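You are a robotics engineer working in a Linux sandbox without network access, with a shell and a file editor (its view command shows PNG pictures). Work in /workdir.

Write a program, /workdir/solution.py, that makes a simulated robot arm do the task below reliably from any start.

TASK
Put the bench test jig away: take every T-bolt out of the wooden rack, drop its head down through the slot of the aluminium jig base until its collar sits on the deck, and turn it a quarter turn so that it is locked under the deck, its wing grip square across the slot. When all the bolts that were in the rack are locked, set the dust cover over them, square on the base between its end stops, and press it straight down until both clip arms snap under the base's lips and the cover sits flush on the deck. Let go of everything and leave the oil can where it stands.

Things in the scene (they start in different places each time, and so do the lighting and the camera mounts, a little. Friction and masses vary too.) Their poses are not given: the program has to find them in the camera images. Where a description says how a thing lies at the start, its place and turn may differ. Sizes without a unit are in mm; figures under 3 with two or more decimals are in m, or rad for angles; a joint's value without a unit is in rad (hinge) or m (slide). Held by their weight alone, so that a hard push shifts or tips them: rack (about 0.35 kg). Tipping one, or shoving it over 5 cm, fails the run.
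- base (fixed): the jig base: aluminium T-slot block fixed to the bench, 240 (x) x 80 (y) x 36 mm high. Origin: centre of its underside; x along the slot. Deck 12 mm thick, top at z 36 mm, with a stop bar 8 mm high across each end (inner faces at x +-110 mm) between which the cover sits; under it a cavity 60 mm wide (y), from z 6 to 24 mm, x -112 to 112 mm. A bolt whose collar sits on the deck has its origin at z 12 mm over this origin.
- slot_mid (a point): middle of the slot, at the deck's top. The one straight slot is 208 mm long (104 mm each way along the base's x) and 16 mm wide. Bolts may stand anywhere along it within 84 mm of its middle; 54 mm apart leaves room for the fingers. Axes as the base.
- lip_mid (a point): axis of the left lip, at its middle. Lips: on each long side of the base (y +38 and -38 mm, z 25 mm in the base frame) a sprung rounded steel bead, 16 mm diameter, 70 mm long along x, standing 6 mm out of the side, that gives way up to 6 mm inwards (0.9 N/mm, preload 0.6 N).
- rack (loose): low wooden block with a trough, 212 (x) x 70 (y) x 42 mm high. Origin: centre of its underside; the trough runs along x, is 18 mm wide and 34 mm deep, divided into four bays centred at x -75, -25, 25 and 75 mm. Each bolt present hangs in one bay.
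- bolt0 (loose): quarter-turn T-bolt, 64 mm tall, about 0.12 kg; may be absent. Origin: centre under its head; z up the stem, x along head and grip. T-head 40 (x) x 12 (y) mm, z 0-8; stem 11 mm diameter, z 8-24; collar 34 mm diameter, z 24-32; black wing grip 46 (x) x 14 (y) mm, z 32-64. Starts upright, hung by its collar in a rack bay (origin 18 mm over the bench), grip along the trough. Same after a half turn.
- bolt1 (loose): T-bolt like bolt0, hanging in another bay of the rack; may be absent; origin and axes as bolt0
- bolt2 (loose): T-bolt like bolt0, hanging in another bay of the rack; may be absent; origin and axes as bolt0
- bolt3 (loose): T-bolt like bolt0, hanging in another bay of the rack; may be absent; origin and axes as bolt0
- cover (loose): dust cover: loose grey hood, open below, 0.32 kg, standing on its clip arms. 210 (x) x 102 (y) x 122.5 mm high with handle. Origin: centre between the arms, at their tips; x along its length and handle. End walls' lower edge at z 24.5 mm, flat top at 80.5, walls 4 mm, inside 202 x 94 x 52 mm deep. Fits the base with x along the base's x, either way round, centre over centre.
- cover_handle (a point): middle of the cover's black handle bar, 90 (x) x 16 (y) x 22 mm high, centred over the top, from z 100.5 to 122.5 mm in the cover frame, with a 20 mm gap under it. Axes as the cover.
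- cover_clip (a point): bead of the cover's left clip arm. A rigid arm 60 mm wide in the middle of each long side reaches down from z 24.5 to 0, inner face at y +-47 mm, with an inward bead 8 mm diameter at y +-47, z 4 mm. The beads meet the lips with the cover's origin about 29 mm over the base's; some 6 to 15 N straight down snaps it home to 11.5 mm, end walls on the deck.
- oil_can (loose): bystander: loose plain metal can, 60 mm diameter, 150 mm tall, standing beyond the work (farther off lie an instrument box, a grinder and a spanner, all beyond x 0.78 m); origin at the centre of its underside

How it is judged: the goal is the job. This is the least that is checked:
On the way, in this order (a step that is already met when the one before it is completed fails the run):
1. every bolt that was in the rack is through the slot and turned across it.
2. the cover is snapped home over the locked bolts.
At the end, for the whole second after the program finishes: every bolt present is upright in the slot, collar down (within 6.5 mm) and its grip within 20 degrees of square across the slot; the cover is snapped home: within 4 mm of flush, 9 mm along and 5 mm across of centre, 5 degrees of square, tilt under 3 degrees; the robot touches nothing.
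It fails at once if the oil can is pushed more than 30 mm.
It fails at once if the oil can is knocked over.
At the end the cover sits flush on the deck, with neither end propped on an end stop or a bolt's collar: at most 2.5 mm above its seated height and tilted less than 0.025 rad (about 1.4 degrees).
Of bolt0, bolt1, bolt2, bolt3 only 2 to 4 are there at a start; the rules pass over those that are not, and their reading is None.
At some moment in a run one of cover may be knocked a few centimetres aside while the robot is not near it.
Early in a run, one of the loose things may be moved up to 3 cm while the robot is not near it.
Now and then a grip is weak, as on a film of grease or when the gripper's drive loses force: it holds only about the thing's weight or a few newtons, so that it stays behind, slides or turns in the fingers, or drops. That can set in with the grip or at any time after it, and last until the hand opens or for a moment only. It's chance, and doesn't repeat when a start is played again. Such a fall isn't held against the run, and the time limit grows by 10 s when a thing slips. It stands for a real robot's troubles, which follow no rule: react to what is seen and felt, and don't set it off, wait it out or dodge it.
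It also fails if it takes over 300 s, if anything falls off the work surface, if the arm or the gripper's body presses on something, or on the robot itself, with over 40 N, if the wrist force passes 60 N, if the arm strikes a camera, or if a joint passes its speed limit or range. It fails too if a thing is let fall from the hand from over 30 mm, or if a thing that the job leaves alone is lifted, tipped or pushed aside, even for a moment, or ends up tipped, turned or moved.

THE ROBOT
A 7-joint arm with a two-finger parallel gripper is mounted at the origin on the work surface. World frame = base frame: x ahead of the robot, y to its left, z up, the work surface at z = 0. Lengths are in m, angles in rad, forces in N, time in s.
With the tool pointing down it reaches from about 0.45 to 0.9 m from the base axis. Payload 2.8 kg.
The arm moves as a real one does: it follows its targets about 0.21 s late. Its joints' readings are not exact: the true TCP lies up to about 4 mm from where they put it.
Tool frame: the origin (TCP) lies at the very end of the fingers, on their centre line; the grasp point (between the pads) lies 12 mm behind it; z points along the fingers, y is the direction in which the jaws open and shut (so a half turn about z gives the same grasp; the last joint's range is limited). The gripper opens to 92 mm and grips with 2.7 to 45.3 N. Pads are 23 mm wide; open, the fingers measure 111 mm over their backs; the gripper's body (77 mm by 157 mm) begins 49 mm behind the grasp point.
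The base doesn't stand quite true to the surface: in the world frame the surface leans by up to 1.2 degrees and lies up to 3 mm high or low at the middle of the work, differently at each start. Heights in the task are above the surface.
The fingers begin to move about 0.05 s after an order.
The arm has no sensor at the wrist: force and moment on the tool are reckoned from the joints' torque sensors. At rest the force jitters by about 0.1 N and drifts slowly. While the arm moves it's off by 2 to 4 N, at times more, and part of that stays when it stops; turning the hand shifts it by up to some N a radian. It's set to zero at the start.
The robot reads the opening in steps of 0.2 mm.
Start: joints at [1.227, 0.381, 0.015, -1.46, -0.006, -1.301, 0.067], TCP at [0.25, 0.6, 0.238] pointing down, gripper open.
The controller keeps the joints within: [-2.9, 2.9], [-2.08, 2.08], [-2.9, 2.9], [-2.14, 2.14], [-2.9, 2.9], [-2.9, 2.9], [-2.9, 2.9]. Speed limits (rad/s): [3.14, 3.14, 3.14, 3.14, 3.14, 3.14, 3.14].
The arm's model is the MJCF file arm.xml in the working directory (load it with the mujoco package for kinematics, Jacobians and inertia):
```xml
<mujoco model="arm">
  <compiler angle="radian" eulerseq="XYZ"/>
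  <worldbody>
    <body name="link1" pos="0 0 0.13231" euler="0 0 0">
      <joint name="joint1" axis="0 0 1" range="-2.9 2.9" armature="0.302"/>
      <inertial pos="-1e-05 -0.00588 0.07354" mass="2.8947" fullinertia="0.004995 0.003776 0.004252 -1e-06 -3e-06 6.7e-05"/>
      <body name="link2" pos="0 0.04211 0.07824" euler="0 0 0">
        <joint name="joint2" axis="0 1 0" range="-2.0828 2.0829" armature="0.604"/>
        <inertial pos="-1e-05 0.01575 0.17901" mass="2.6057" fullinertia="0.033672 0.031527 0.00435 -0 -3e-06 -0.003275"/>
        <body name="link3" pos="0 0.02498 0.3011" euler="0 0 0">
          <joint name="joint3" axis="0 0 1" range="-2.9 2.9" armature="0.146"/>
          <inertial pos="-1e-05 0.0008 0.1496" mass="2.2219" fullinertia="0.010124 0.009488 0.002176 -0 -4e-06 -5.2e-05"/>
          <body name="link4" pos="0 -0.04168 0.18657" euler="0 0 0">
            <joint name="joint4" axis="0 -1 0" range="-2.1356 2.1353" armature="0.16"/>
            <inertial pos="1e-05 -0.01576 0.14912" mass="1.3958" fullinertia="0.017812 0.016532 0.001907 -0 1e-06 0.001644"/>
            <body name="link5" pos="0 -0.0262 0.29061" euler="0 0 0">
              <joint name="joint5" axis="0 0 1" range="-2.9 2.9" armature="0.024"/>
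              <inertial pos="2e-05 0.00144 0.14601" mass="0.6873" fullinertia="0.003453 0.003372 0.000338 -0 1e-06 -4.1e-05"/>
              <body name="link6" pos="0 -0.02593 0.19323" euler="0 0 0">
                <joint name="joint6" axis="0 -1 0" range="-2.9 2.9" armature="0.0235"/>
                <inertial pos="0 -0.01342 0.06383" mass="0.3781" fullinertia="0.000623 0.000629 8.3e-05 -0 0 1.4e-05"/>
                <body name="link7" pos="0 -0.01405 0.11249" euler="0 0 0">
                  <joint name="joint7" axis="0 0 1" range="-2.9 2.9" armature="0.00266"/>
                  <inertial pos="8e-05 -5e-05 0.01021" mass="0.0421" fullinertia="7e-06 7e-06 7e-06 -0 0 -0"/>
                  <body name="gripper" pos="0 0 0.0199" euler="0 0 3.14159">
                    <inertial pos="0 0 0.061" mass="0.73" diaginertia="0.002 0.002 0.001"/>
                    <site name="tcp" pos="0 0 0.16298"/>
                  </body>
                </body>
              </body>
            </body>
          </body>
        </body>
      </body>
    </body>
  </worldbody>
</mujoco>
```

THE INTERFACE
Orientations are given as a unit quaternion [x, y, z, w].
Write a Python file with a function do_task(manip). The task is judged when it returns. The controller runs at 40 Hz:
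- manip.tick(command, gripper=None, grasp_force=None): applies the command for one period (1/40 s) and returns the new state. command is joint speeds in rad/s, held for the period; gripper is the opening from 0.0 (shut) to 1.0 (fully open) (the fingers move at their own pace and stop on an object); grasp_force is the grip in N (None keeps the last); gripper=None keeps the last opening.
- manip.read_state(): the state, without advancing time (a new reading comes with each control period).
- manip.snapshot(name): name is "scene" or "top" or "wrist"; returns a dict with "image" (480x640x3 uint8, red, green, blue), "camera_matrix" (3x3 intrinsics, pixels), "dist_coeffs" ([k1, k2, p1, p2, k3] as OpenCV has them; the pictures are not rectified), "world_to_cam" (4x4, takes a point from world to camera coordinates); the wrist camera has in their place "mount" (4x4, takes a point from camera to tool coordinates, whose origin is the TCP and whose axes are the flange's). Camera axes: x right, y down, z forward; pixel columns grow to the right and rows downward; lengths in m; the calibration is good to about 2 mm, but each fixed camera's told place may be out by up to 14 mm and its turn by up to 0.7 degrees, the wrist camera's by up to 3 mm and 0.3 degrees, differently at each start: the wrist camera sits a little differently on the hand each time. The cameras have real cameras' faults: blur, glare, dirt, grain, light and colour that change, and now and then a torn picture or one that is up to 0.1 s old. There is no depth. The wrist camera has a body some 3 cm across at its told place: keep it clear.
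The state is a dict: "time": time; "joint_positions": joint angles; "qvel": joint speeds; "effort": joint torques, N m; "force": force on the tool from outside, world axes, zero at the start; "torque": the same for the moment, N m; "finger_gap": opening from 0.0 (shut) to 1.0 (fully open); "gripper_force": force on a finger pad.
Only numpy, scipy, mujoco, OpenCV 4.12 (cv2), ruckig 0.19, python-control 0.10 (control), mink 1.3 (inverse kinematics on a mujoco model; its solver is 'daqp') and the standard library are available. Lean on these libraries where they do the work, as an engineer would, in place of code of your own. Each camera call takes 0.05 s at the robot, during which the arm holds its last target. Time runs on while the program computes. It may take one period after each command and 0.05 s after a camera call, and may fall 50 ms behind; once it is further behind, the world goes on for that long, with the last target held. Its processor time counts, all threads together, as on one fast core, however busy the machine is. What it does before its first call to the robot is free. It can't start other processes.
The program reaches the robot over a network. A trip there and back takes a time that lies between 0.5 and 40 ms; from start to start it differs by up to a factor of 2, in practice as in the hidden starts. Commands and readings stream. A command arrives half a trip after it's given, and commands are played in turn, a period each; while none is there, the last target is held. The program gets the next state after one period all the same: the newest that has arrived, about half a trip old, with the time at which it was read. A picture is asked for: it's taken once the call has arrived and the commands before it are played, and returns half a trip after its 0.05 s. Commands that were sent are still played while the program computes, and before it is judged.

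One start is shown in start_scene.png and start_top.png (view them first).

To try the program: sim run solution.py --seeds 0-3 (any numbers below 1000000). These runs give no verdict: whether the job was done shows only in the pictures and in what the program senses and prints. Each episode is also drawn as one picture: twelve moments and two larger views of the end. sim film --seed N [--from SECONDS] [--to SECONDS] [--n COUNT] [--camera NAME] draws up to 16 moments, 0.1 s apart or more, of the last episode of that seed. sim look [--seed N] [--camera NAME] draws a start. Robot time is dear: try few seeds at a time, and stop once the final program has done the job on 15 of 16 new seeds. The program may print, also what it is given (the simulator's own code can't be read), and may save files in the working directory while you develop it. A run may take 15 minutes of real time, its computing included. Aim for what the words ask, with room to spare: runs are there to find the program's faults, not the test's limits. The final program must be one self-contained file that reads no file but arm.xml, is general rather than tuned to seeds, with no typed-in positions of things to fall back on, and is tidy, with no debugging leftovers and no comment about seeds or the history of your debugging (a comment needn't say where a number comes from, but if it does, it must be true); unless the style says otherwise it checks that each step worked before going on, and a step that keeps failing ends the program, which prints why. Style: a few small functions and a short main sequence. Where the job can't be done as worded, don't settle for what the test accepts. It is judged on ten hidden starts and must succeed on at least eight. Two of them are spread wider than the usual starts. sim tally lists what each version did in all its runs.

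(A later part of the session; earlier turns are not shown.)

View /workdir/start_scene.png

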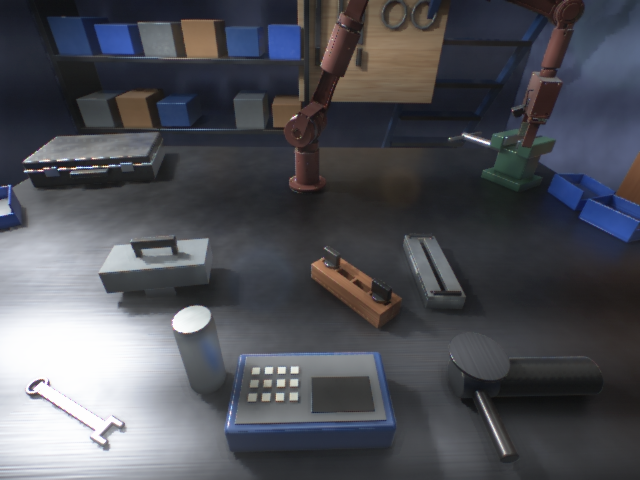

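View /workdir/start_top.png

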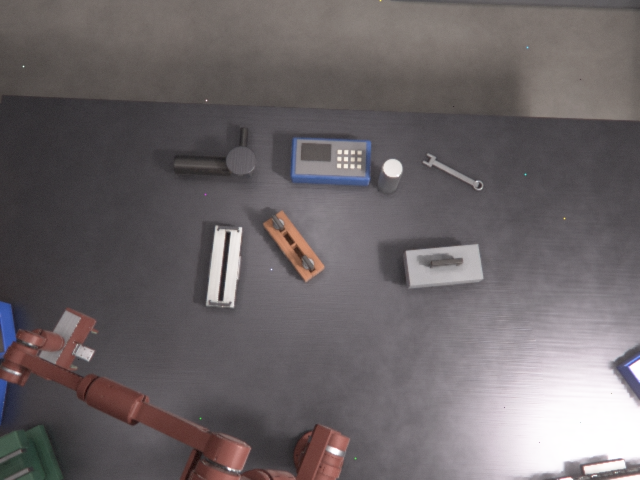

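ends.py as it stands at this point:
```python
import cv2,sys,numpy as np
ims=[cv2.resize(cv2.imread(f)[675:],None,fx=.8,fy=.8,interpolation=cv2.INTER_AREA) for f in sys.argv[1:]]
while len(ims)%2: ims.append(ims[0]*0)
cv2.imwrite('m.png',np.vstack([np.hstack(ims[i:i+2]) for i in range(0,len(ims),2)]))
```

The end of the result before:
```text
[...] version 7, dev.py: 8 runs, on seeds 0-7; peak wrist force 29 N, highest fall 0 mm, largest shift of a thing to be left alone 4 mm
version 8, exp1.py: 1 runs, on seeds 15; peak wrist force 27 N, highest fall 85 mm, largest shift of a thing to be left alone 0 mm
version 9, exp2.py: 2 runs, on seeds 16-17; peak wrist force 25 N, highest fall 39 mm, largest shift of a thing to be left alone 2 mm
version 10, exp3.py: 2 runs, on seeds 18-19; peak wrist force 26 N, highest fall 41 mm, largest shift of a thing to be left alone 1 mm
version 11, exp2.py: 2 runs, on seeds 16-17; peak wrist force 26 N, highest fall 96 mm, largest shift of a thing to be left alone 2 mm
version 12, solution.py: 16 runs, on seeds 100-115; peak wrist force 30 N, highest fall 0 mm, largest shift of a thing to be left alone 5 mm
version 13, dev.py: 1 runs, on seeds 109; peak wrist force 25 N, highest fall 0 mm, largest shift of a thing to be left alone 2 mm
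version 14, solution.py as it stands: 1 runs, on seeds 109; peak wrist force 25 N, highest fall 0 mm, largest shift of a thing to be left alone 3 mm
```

```bash
cd /workdir && cat > chk.py <<'E'
import pickle,glob,os,numpy as np,re
for f in sorted(glob.glob('data/r*.pkl'),key=os.path.getmtime):
    L=pickle.load(open(f,'rb'));T=np.array(L['ticks'])
    if T.ndim<2: continue
    t,gap,gf,op=T[:,0],T[:,10],T[:,11],T[:,12]
    shut=(op==0); d=np.diff(np.r_[0,shut,0]); out=[]
    for a,b in zip(np.where(d==1)[0],np.where(d==-1)[0]):
        s=gf[min(a+25,b-1):b]
        if gf[a:b].max()>15 or b-a>200: out.append('%.0fs %.0f..%.0f'%(t[a],s.min(),s.max()))
    r=[p[:2,3]*1e3 for I,n,p,s in L['fits'] if n=='rack' and len(I)==1 and s>.6]
    print(f[6:10],' | '.join(out)); print('     rack steps',[round(float(np.linalg.norm(b-a)),1) for a,b in zip(r,r[1:])])
E
python chk.py; sim --help
```

```bash
cd /workdir && sim film --seed 109 --from 54 --to 88 --n 16 --camera wrist
```

```text
cd2e 36s 40..40 | 48s 40..40 | 63s 40..40 | 75s 40..40 | 90s 40..40 | 102s 13..13 | 120s 40..40
     rack steps [2.4, 0.1, 0.3]
5c43 35s 40..40 | 48s 40..40 | 63s 40..40 | 75s 40..40 | 94s 40..40
     rack steps [2.5, 0.2]
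b164 34s 40..40 | 45s 6..40 | 60s 40..40 | 71s 40..40 | 87s 40..40 | 98s 40..40 | 117s 40..40
     rack steps [2.1, 0.0, 0.1]
7326 35s 40..40 | 45s 40..40 | 59s 40..40 | 69s 11..11 | 84s 0..3 | 93s 40..40 | 103s 13..40 | 122s 40..40
     rack steps [0.7, 0.2, 0.1, 0.2]
456a 34s 0..40 | 43s 40..40 | 54s 40..40 | 68s 40..40 | 79s 40..40 | 93s 22..24 | 103s 42..42 | 122s 40..40
     rack steps [3.2, 0.1, 0.1, 0.8]
exp. 19s 40..40 | 44s 40..40 | 70s 10..40 | 94s 40..40
     rack steps [0.1, 0.0, 0.8]
6c80 19s 40..40 | 44s 40..40 | 70s 10..40 | 94s 40..40
     rack steps [0.1, 0.0, 0.8]
34da 35s 40..40
     rack steps [2.6, 2.4]
f91a 36s 40..40
     rack steps [2.4, 0.3]
8842 35s 40..40
     rack steps [1.2, 0.1]
8855 35s 40..40 | 62s 40..40 | 91s 40..40 | 116s 41..43 | 140s 40..40 | 164s 8..40 | 175s 40..40 | 201s 40..40 | 229s 40..40
     rack steps [3.1, 0.6, 0.6, 0.6, 0.2]
bda7 37s 40..40 | 84s 40..40 | 93s 7..53
     rack steps [2.6, 0.1]
c297 36s 40..40 | 57s 40..40 | 80s 40..40 | 101s 40..40 | 126s 40..40 | 154s 40..40 | 185s 35..35 | 194s 36..36 | 203s 36..36
     rack steps [2.5, 2.5, 0.1]
4077 36s 40..40 | 86s 40..40 | 111s 40..40 | 133s 40..40 | 160s 40..40 | 186s 40..40 | 212s 40..40 | 237s 40..40 | 255s 21..21
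     rack steps [1.4, 0.2, 0.1, 0.2, 0.5]
2cd4 35s 40..40 | 84s 40..40 | 109s 40..40 | 131s 40..40 | 159s 40..40 | 185s 40..40 | 211s 40..40 | 235s 40..40 | 270s 34..40
     rack steps [1.2, 0.3, 0.1, 0.1, 0.1]
3e1a 34s 40..40 | 57s 40..40 | 82s 40..40
     rack steps [2.2, 0.7]
2b88 36s 40..40 | 61s 40..40 | 87s 40..40 | 115s 40..40
     rack steps [0.4, 0.2, 0.1]
a217 35s 40..40 | 59s 19..40 | 84s 40..40 | 111s 40..40
     rack steps [2.2, 0.2, 0.2]
9ed5 34s 40..40 | 59s 40..40 | 84s 40..40 | 109s 40..40 | 135s 40..40
     rack steps [1.5, 0.1, 0.1, 1.1]
ca6e 33s 40..40 | 57s 40..40 | 80s 40..40 | 103s 33..40
     rack steps [1.0, 0.1, 0.0]
fad5 35s 40..40 | 59s 3..3 | 67s 40..40 | 93s 40..40
     rack steps [1.2, 0.2, 0.2]
eef7 35s 4..4 | 43s 40..40 | 69s 40..40 | 94s 40..40 | 122s 40..40
     rack steps [0.3, 0.1, 0.2, 2.4]
ff88 33s 40..44 | 56s 8..8 | 64s 8..8 | 72s 40..40 | 95s 40..40 | 116s 40..40 | 142s 40..40
     rack steps [3.0, 0.1, 0.0, 0.1, 2.4, 1.7]
937b 35s 40..40 | 81s 9..40 | 107s 40..40 | 129s 40..40 | 154s 40..40 | 178s 40..40
     rack steps [2.7, 0.1, 0.0]
9724 33s 6..6 | 42s 40..40 | 67s 40..40 | 92s 40..40
     rack steps [1.6, 0.5, 0.7]
4cc4 34s 40..40
     rack steps [2.2, 0.8]
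c4f1 36s 40..40 | 61s 3..3 | 70s 40..40 | 97s 40..40
     rack steps [1.0, 0.1, 0.0]
c9c2 34s 10..10 | 43s 40..40 | 112s 40..40 | 136s 40..40 | 158s 2..2 | 177s 40..40 | 202s 40..40 | 225s 40..40 | 249s 40..40
     rack steps [1.8, 0.1, 0.0, 0.1, 0.0, 0.1]
ceb0 34s 40..40 | 43s 40..40 | 68s 40..40 | 93s 40..40
     rack steps [1.5, 0.2, 0.5]
c917 34s 40..40 | 53s 40..40 | 75s 40..40 | 95s 40..40 | 120s 40..40 | 143s 11..11 | 153s 40..40 | 179s 40..40
     rack steps [2.1, 0.8, 0.1, 0.1, 0.3]
8bcd 33s 40..40 | 56s 40..40 | 81s 40..40 | 99s 40..40 | 114s 40..40 | 129s 40..48 | 145s 40..40
     rack steps [4.1, 0.1]
usage: sim [-h] {run,look,film,tally} ...

positional arguments:
  {run,look,film,tally}

options:
  -h, --help            show this help message and exit
```

```text
picture: /workdir/pics/part_0_109.png
```

View /workdir/pics/part_0_109.png

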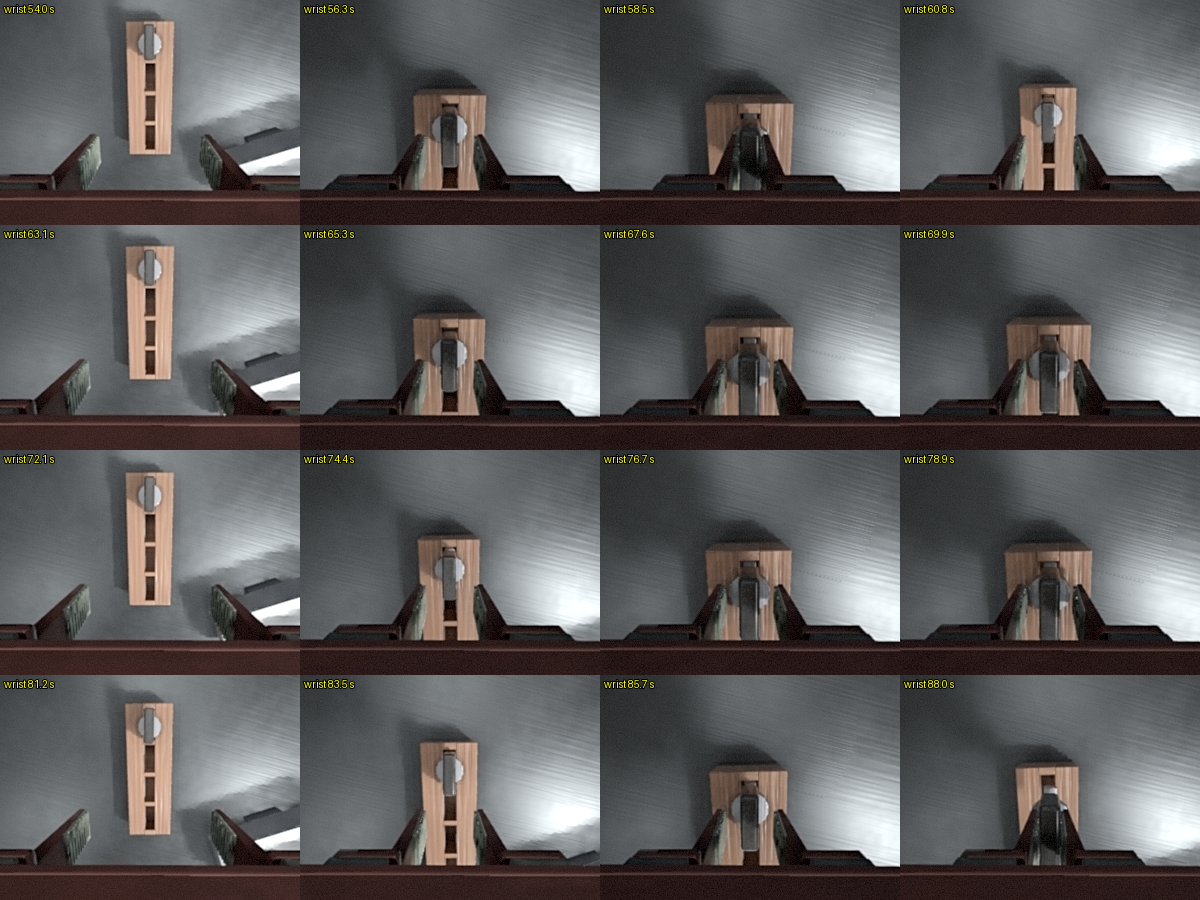

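```bash
cd /workdir && sim run solution.py --seeds 200-215 2>&1 | tee final.txt
```

```text
seed 200: ran (120.16 s, 9.03 s of it while the program computed)
  peaks (forces smoothed over 0.04 s; joint_speed as a share of its limit): {'wrist_N': 25.37, 'joint_speed': 0.52}
  printed:
    Done: 3 bolts are locked and the cover is home.
seed 201: ran (150.35 s, 8.99 s of it while the program computed)
  peaks (forces smoothed over 0.04 s; joint_speed as a share of its limit): {'wrist_N': 25.61, 'joint_speed': 0.68}
  printed:
    Done: 4 bolts are locked and the cover is home.
seed 202: ran (168.07 s, 9.31 s of it while the program computed)
  peaks (forces smoothed over 0.04 s; joint_speed as a share of its limit): {'wrist_N': 21.43, 'joint_speed': 0.59}
  printed:
    Bolt 1: it slipped out of the fingers; looking again.
    Done: 4 bolts are locked and the cover is home.
seed 203: ran (114.03 s, 8.56 s of it while the program computed)
  peaks (forces smoothed over 0.04 s; joint_speed as a share of its limit): {'wrist_N': 23.72, 'joint_speed': 0.59}
  printed:
    Bolt 1: the grip weakened, so it was put back; looking again.
    Done: 2 bolts are locked and the cover is home.
seed 204: ran (142.6 s, 8.35 s of it while the program computed)
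  peaks (forces smoothed over 0.04 s; joint_speed as a share of its limit): {'wrist_N': 25.15, 'joint_speed': 0.54}
  printed:
    Done: 4 bolts are locked and the cover is home.
seed 205: ran (102.17 s, 8.34 s of it while the program computed)
  peaks (forces smoothed over 0.04 s; joint_speed as a share of its limit): {'wrist_N': 23.19, 'joint_speed': 0.44}
  printed:
    Done: 2 bolts are locked and the cover is home.
seed 206: ran (149.45 s, 8.94 s of it while the program computed)
  peaks (forces smoothed over 0.04 s; joint_speed as a share of its limit): {'wrist_N': 22.79, 'joint_speed': 0.58}
  printed:
    Done: 4 bolts are locked and the cover is home.
seed 207: ran (134.89 s, 9.63 s of it while the program computed)
  peaks (forces smoothed over 0.04 s; joint_speed as a share of its limit): {'wrist_N': 29.76, 'joint_speed': 0.44}
  printed:
    Cover: the grip weakened, so it was put back; looking again.
    Done: 3 bolts are locked and the cover is home.
seed 208: ran (151.61 s, 8.93 s of it while the program computed)
  peaks (forces smoothed over 0.04 s; joint_speed as a share of its limit): {'wrist_N': 25.28, 'joint_speed': 0.63}
  printed:
    Done: 4 bolts are locked and the cover is home.
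seed 209: ran (162.62 s, 8.64 s of it while the program computed)
  peaks (forces smoothed over 0.04 s; joint_speed as a share of its limit): {'wrist_N': 27.2, 'joint_speed': 0.45}
  printed:
    Bolt 1: it slipped out of the fingers; looking again.
    Done: 4 bolts are locked and the cover is home.
seed 210: ran (101.45 s, 8.07 s of it while the program computed)
  peaks (forces smoothed over 0.04 s; joint_speed as a share of its limit): {'wrist_N': 26.0, 'joint_speed': 0.46}
  printed:
    Done: 2 bolts are locked and the cover is home.
seed 211: ran (118.12 s, 8.53 s of it while the program computed)
  peaks (forces smoothed over 0.04 s; joint_speed as a share of its limit): {'wrist_N': 28.17, 'joint_speed': 0.58}
  printed:
    Done: 3 bolts are locked and the cover is home.
seed 212: ran (97.91 s, 7.62 s of it while the program computed)
  peaks (forces smoothed over 0.04 s; joint_speed as a share of its limit): {'wrist_N': 25.51, 'joint_speed': 0.59}
  printed:
    Done: 2 bolts are locked and the cover is home.
seed 213: ran (98.83 s, 7.46 s of it while the program computed)
  peaks (forces smoothed over 0.04 s; joint_speed as a share of its limit): {'wrist_N': 25.59, 'joint_speed': 0.44}
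  printed:
    Done: 2 bolts are locked and the cover is home.
seed 214: ran (147.92 s, 8.85 s of it while the program computed)
  peaks (forces smoothed over 0.04 s; joint_speed as a share of its limit): {'wrist_N': 27.26, 'joint_speed': 0.43}
  printed:
    Done: 4 bolts are locked and the cover is home.
seed 215: ran (142.8 s, 8.98 s of it while the program computed)
  peaks (forces smoothed over 0.04 s; joint_speed as a share of its limit): {'wrist_N': 28.25, 'joint_speed': 0.52}
  printed:
    Done: 4 bolts are locked and the cover is home.
seed 200 drawn, picture: /workdir/pics/film_68_200.png
seed 201 drawn, picture: /workdir/pics/film_68_201.png
seed 202 drawn, picture: /workdir/pics/film_68_202.png
seed 203 drawn, picture: /workdir/pics/film_68_203.png
seed 204 drawn, picture: /workdir/pics/film_68_204.png
seed 205 drawn, picture: /workdir/pics/film_68_205.png
seed 206 drawn, picture: /workdir/pics/film_68_206.png
seed 207 drawn, picture: /workdir/pics/film_68_207.png
seed 208 drawn, picture: /workdir/pics/film_68_208.png
seed 209 drawn, picture: /workdir/pics/film_68_209.png
seed 210 drawn, picture: /workdir/pics/film_68_210.png
seed 211 drawn, picture: /workdir/pics/film_68_211.png
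seed 212 drawn, picture: /workdir/pics/film_68_212.png
seed 213 drawn, picture: /workdir/pics/film_68_213.png
seed 214 drawn, picture: /workdir/pics/film_68_214.png
seed 215 drawn, picture: /workdir/pics/film_68_215.png
16 run
```

```bash
cd /workdir && python ends.py pics/film_68_20[0-7].png && cp m.png e1.png && python ends.py pics/film_68_20[89].png pics/film_68_21[0-5].png && cp m.png e2.png; sim tally | tail -3; md5sum solution.py
```

View /workdir/e1.png

View /workdir/e2.png

```text
version 12, solution.py: 16 runs, on seeds 100-115; peak wrist force 30 N, highest fall 0 mm, largest shift of a thing to be left alone 5 mm
version 13, dev.py: 1 runs, on seeds 109; peak wrist force 25 N, highest fall 0 mm, largest shift of a thing to be left alone 2 mm
version 14, solution.py as it stands: 17 runs, on seeds 109,200-215; peak wrist force 30 N, highest fall 76 mm, largest shift of a thing to be left alone 4 mm
5dda8f2bc5e02a8af6190e7bd8e78461  solution.py
```

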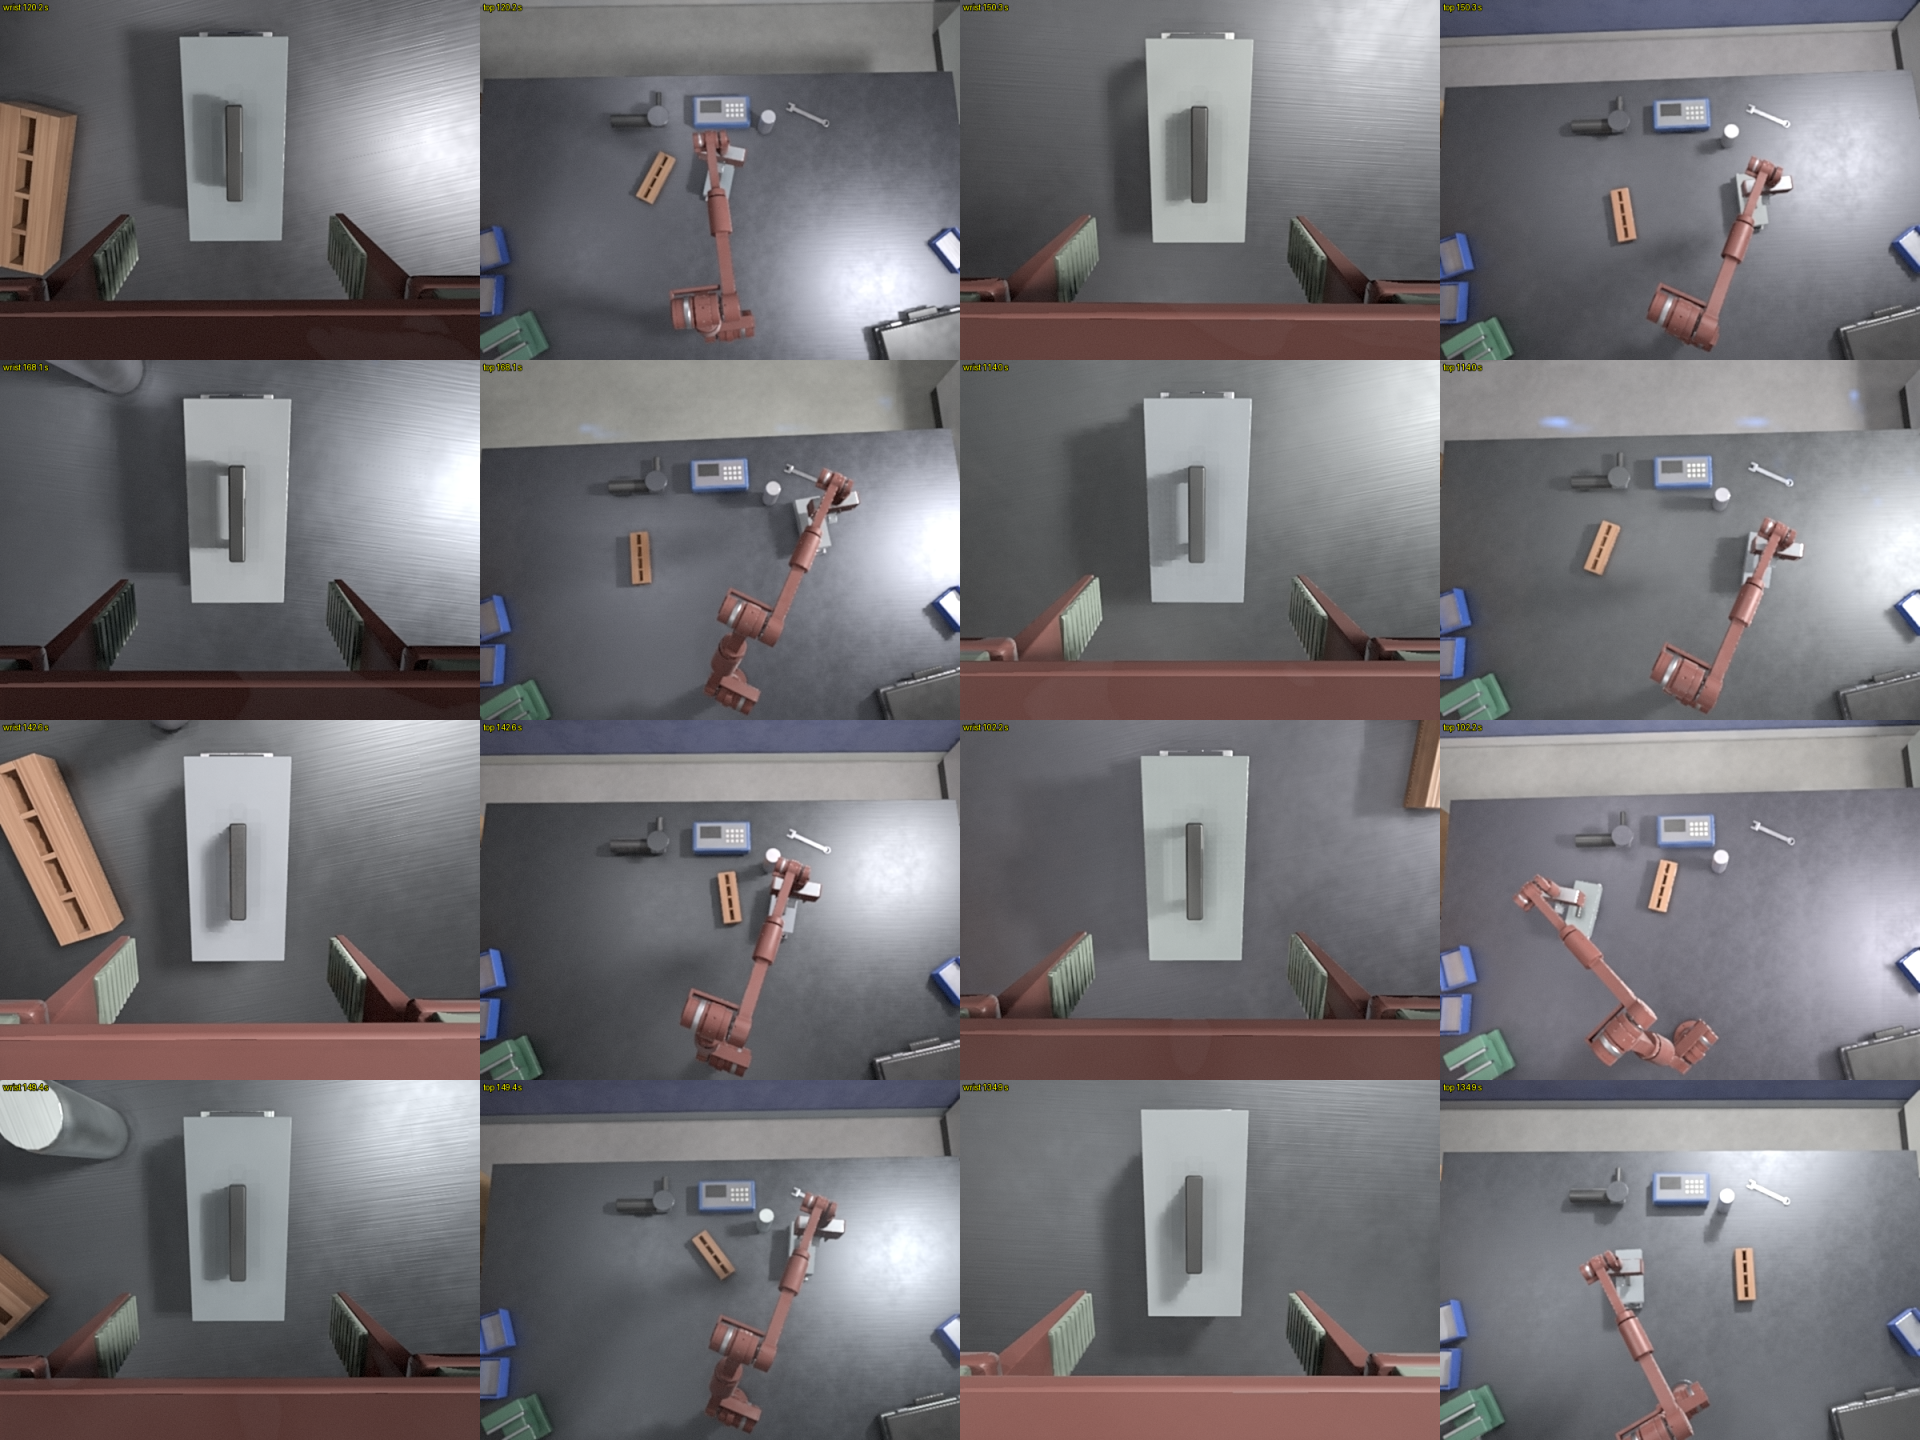

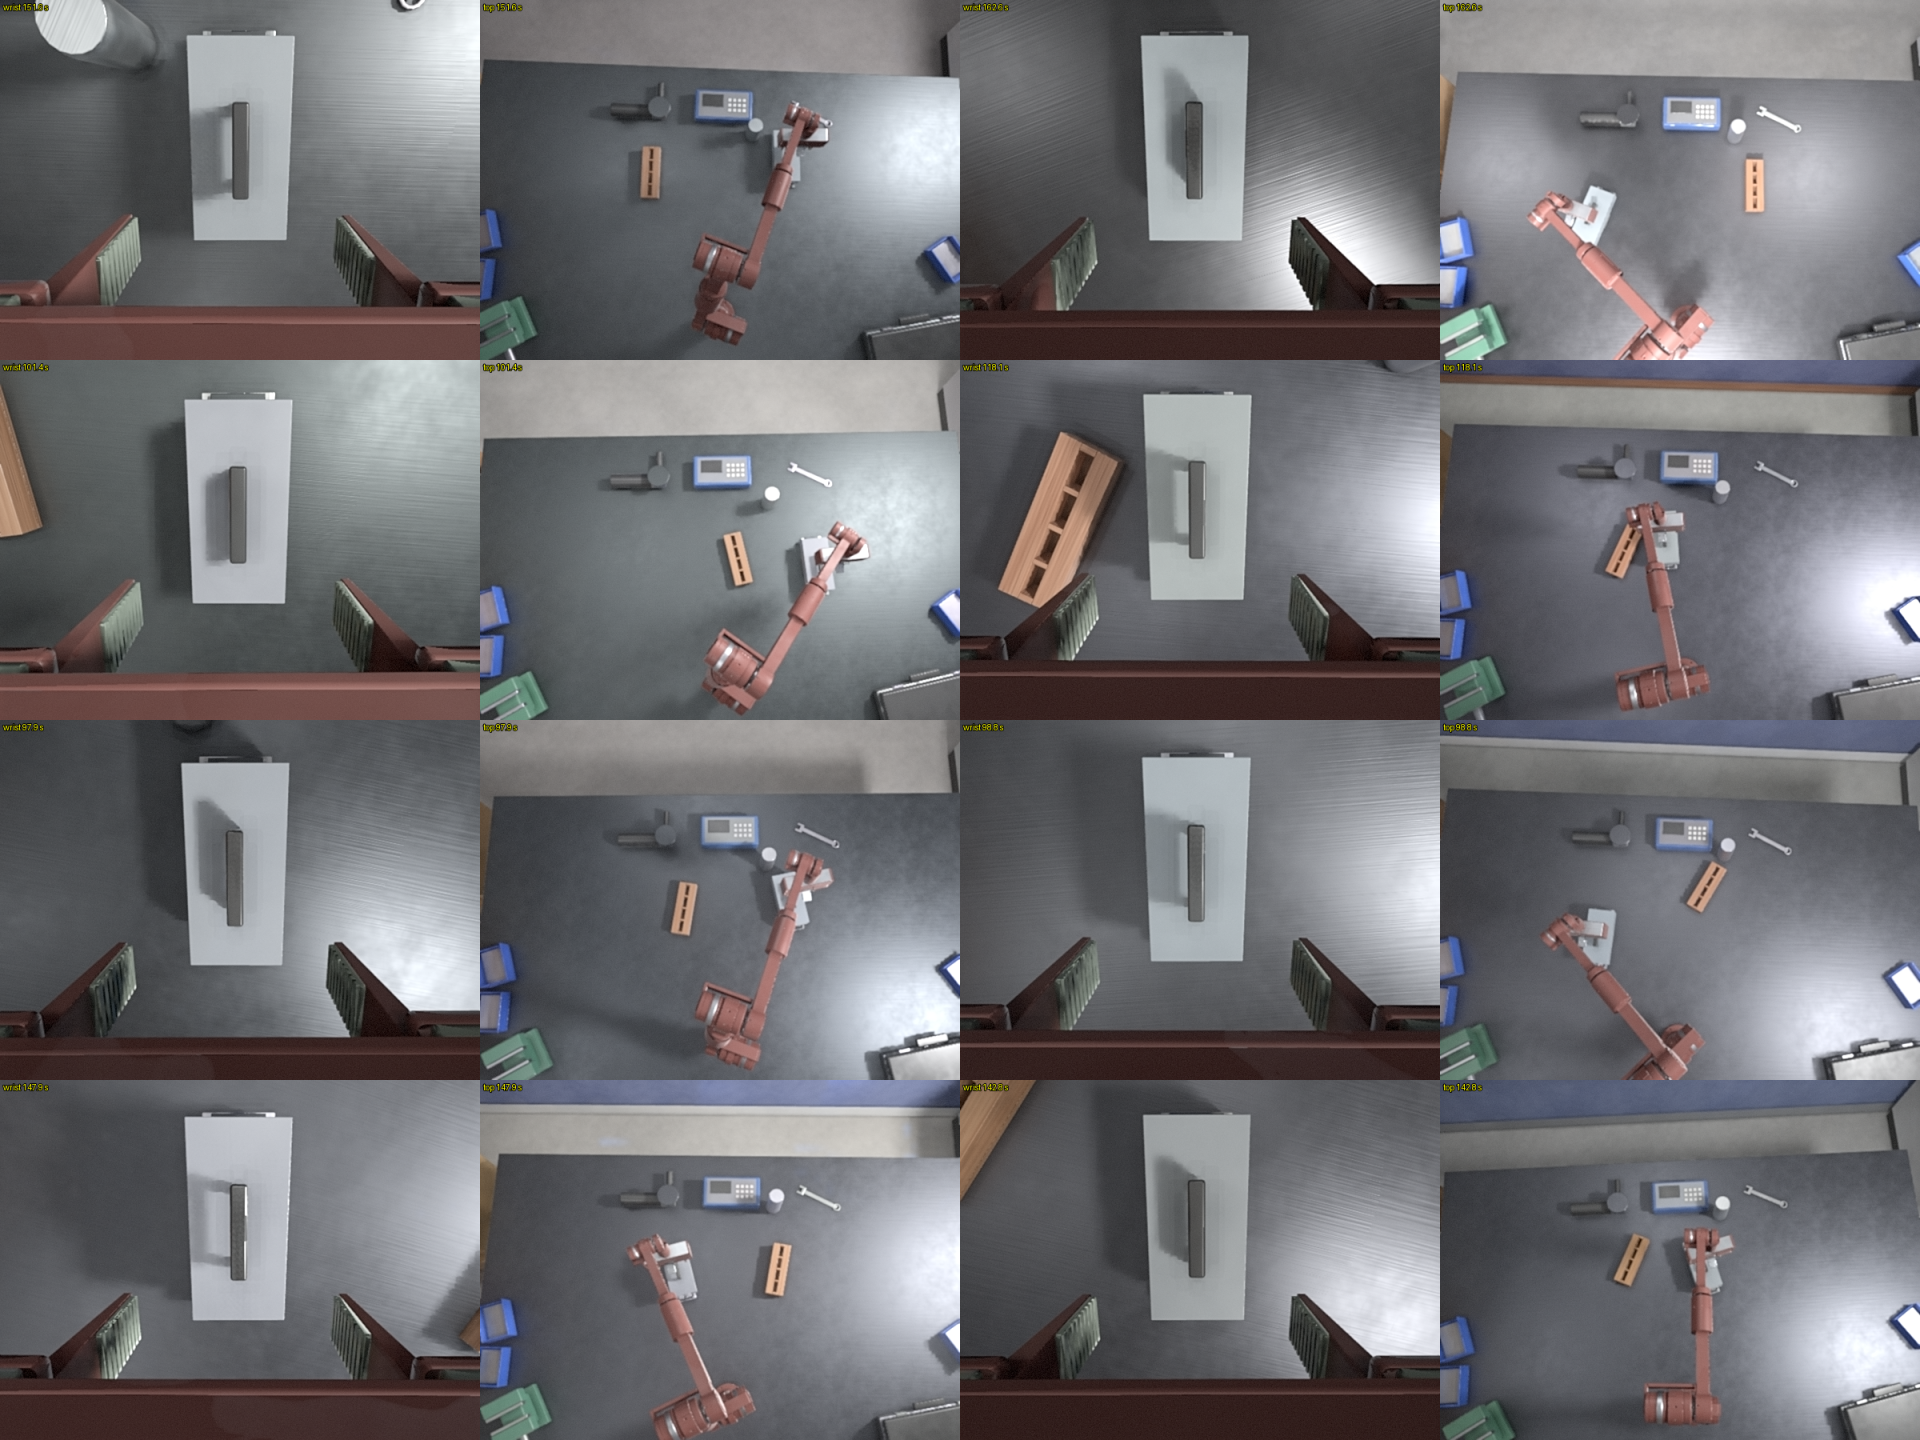

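```bash
cd /workdir && sim film --seed 202 --from 34 --to 46 --n 16 --camera wrist; sim film --seed 209 --from 34 --to 46 --n 16 --camera wrist; sim film --seed 207 --from 119 --to 134.8 --n 16 --camera wrist; ls -t pics | head -3
```

```text
picture: /workdir/pics/part_1_202.png
picture: /workdir/pics/part_2_209.png
picture: /workdir/pics/part_3_207.png
part_3_207.png
part_2_209.png
part_1_202.png
```

View /workdir/pics/part_1_202.png

View /workdir/pics/part_2_209.png

View /workdir/pics/part_3_207.png

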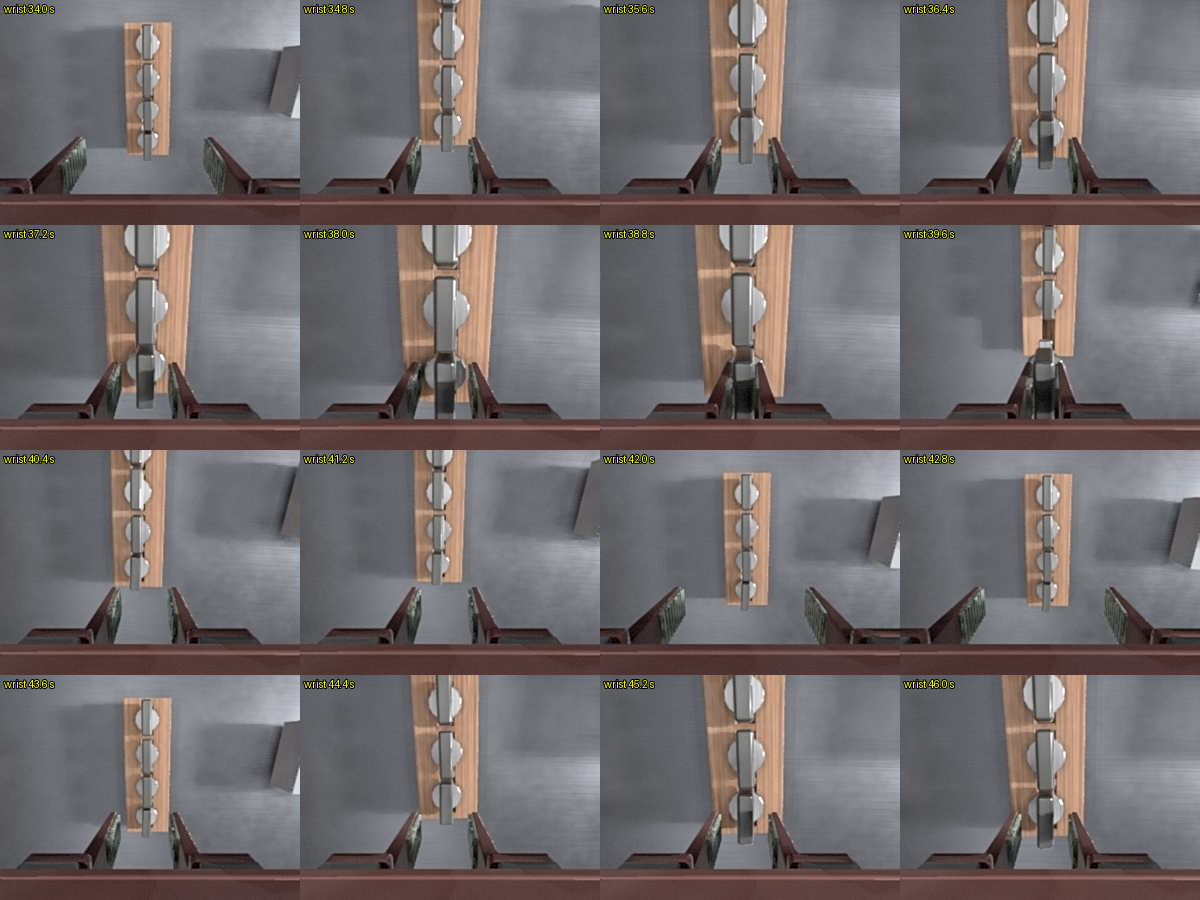

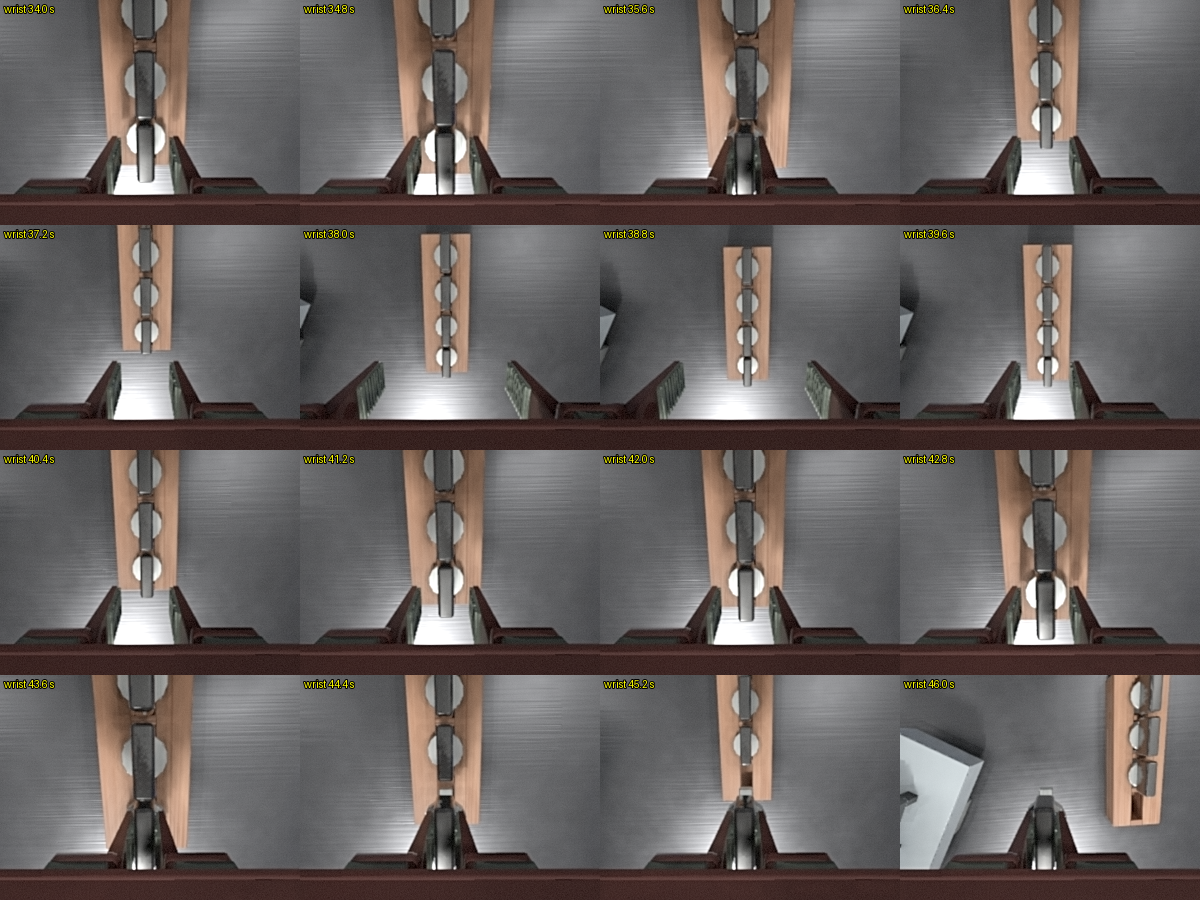

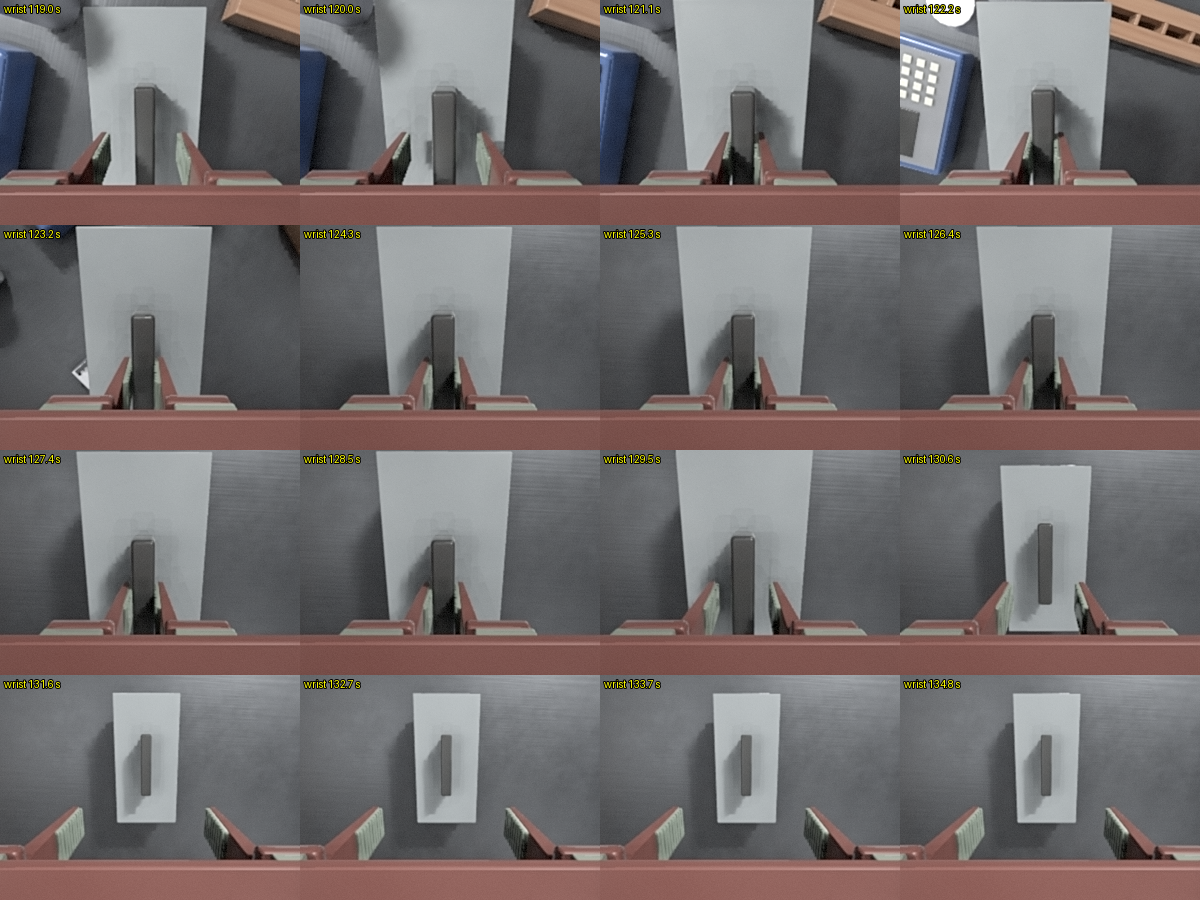

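```bash
cd /workdir && cat > chk2.py <<'E'
import cv2,numpy as np
from scipy.ndimage import map_coordinates as mc
for s in range(200,216):
    g=cv2.imread(f'pics/film_68_{s}.png')[675:,:600].astype(float).mean(2)
    def edge(p,lo,hi,sg):
        d=sg*np.gradient(p); i=lo+d[lo:hi].argmax(); w=np.maximum(d[i-1:i+2],0); return (w*np.arange(i-1,i+2)).sum()/w.sum()
    col=g[:,252:272].mean(1); near=edge(col,285,312,-1)
    rows=np.arange(62,285,4); W=[edge(g[r-1:r+2].mean(0),345,375,-1)-edge(g[r-1:r+2].mean(0),220,250,1) for r in rows]
    W=np.array(W); k=np.polyfit(rows,W,1)
    for _ in range(3):
        e=np.abs(W-np.polyval(k,rows)); m=e<=np.percentile(e,70); k=np.polyfit(rows[m],W[m],1)
    a,b=np.polyval(k,near-255),np.polyval(k,near)
    print(s,'far %.1f near %.1f ratio %.3f'%(a,b,a/b))
E
python chk2.py
```

```text
200 far 136.2 near 114.8 ratio 1.186
201 far 135.2 near 114.9 ratio 1.177
202 far 135.1 near 115.3 ratio 1.171
203 far 135.8 near 115.2 ratio 1.179
204 far 134.9 near 115.5 ratio 1.169
205 far 135.7 near 115.1 ratio 1.178
206 far 135.7 near 114.8 ratio 1.182
207 far 134.6 near 116.3 ratio 1.158
208 far 135.1 near 115.3 ratio 1.171
209 far 135.0 near 115.4 ratio 1.170
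210 far 135.1 near 115.5 ratio 1.170
211 far 135.4 near 115.7 ratio 1.170
212 far 135.5 near 114.3 ratio 1.185
213 far 135.8 near 114.9 ratio 1.182
214 far 135.2 near 114.7 ratio 1.179
215 far 134.4 near 115.9 ratio 1.159
```

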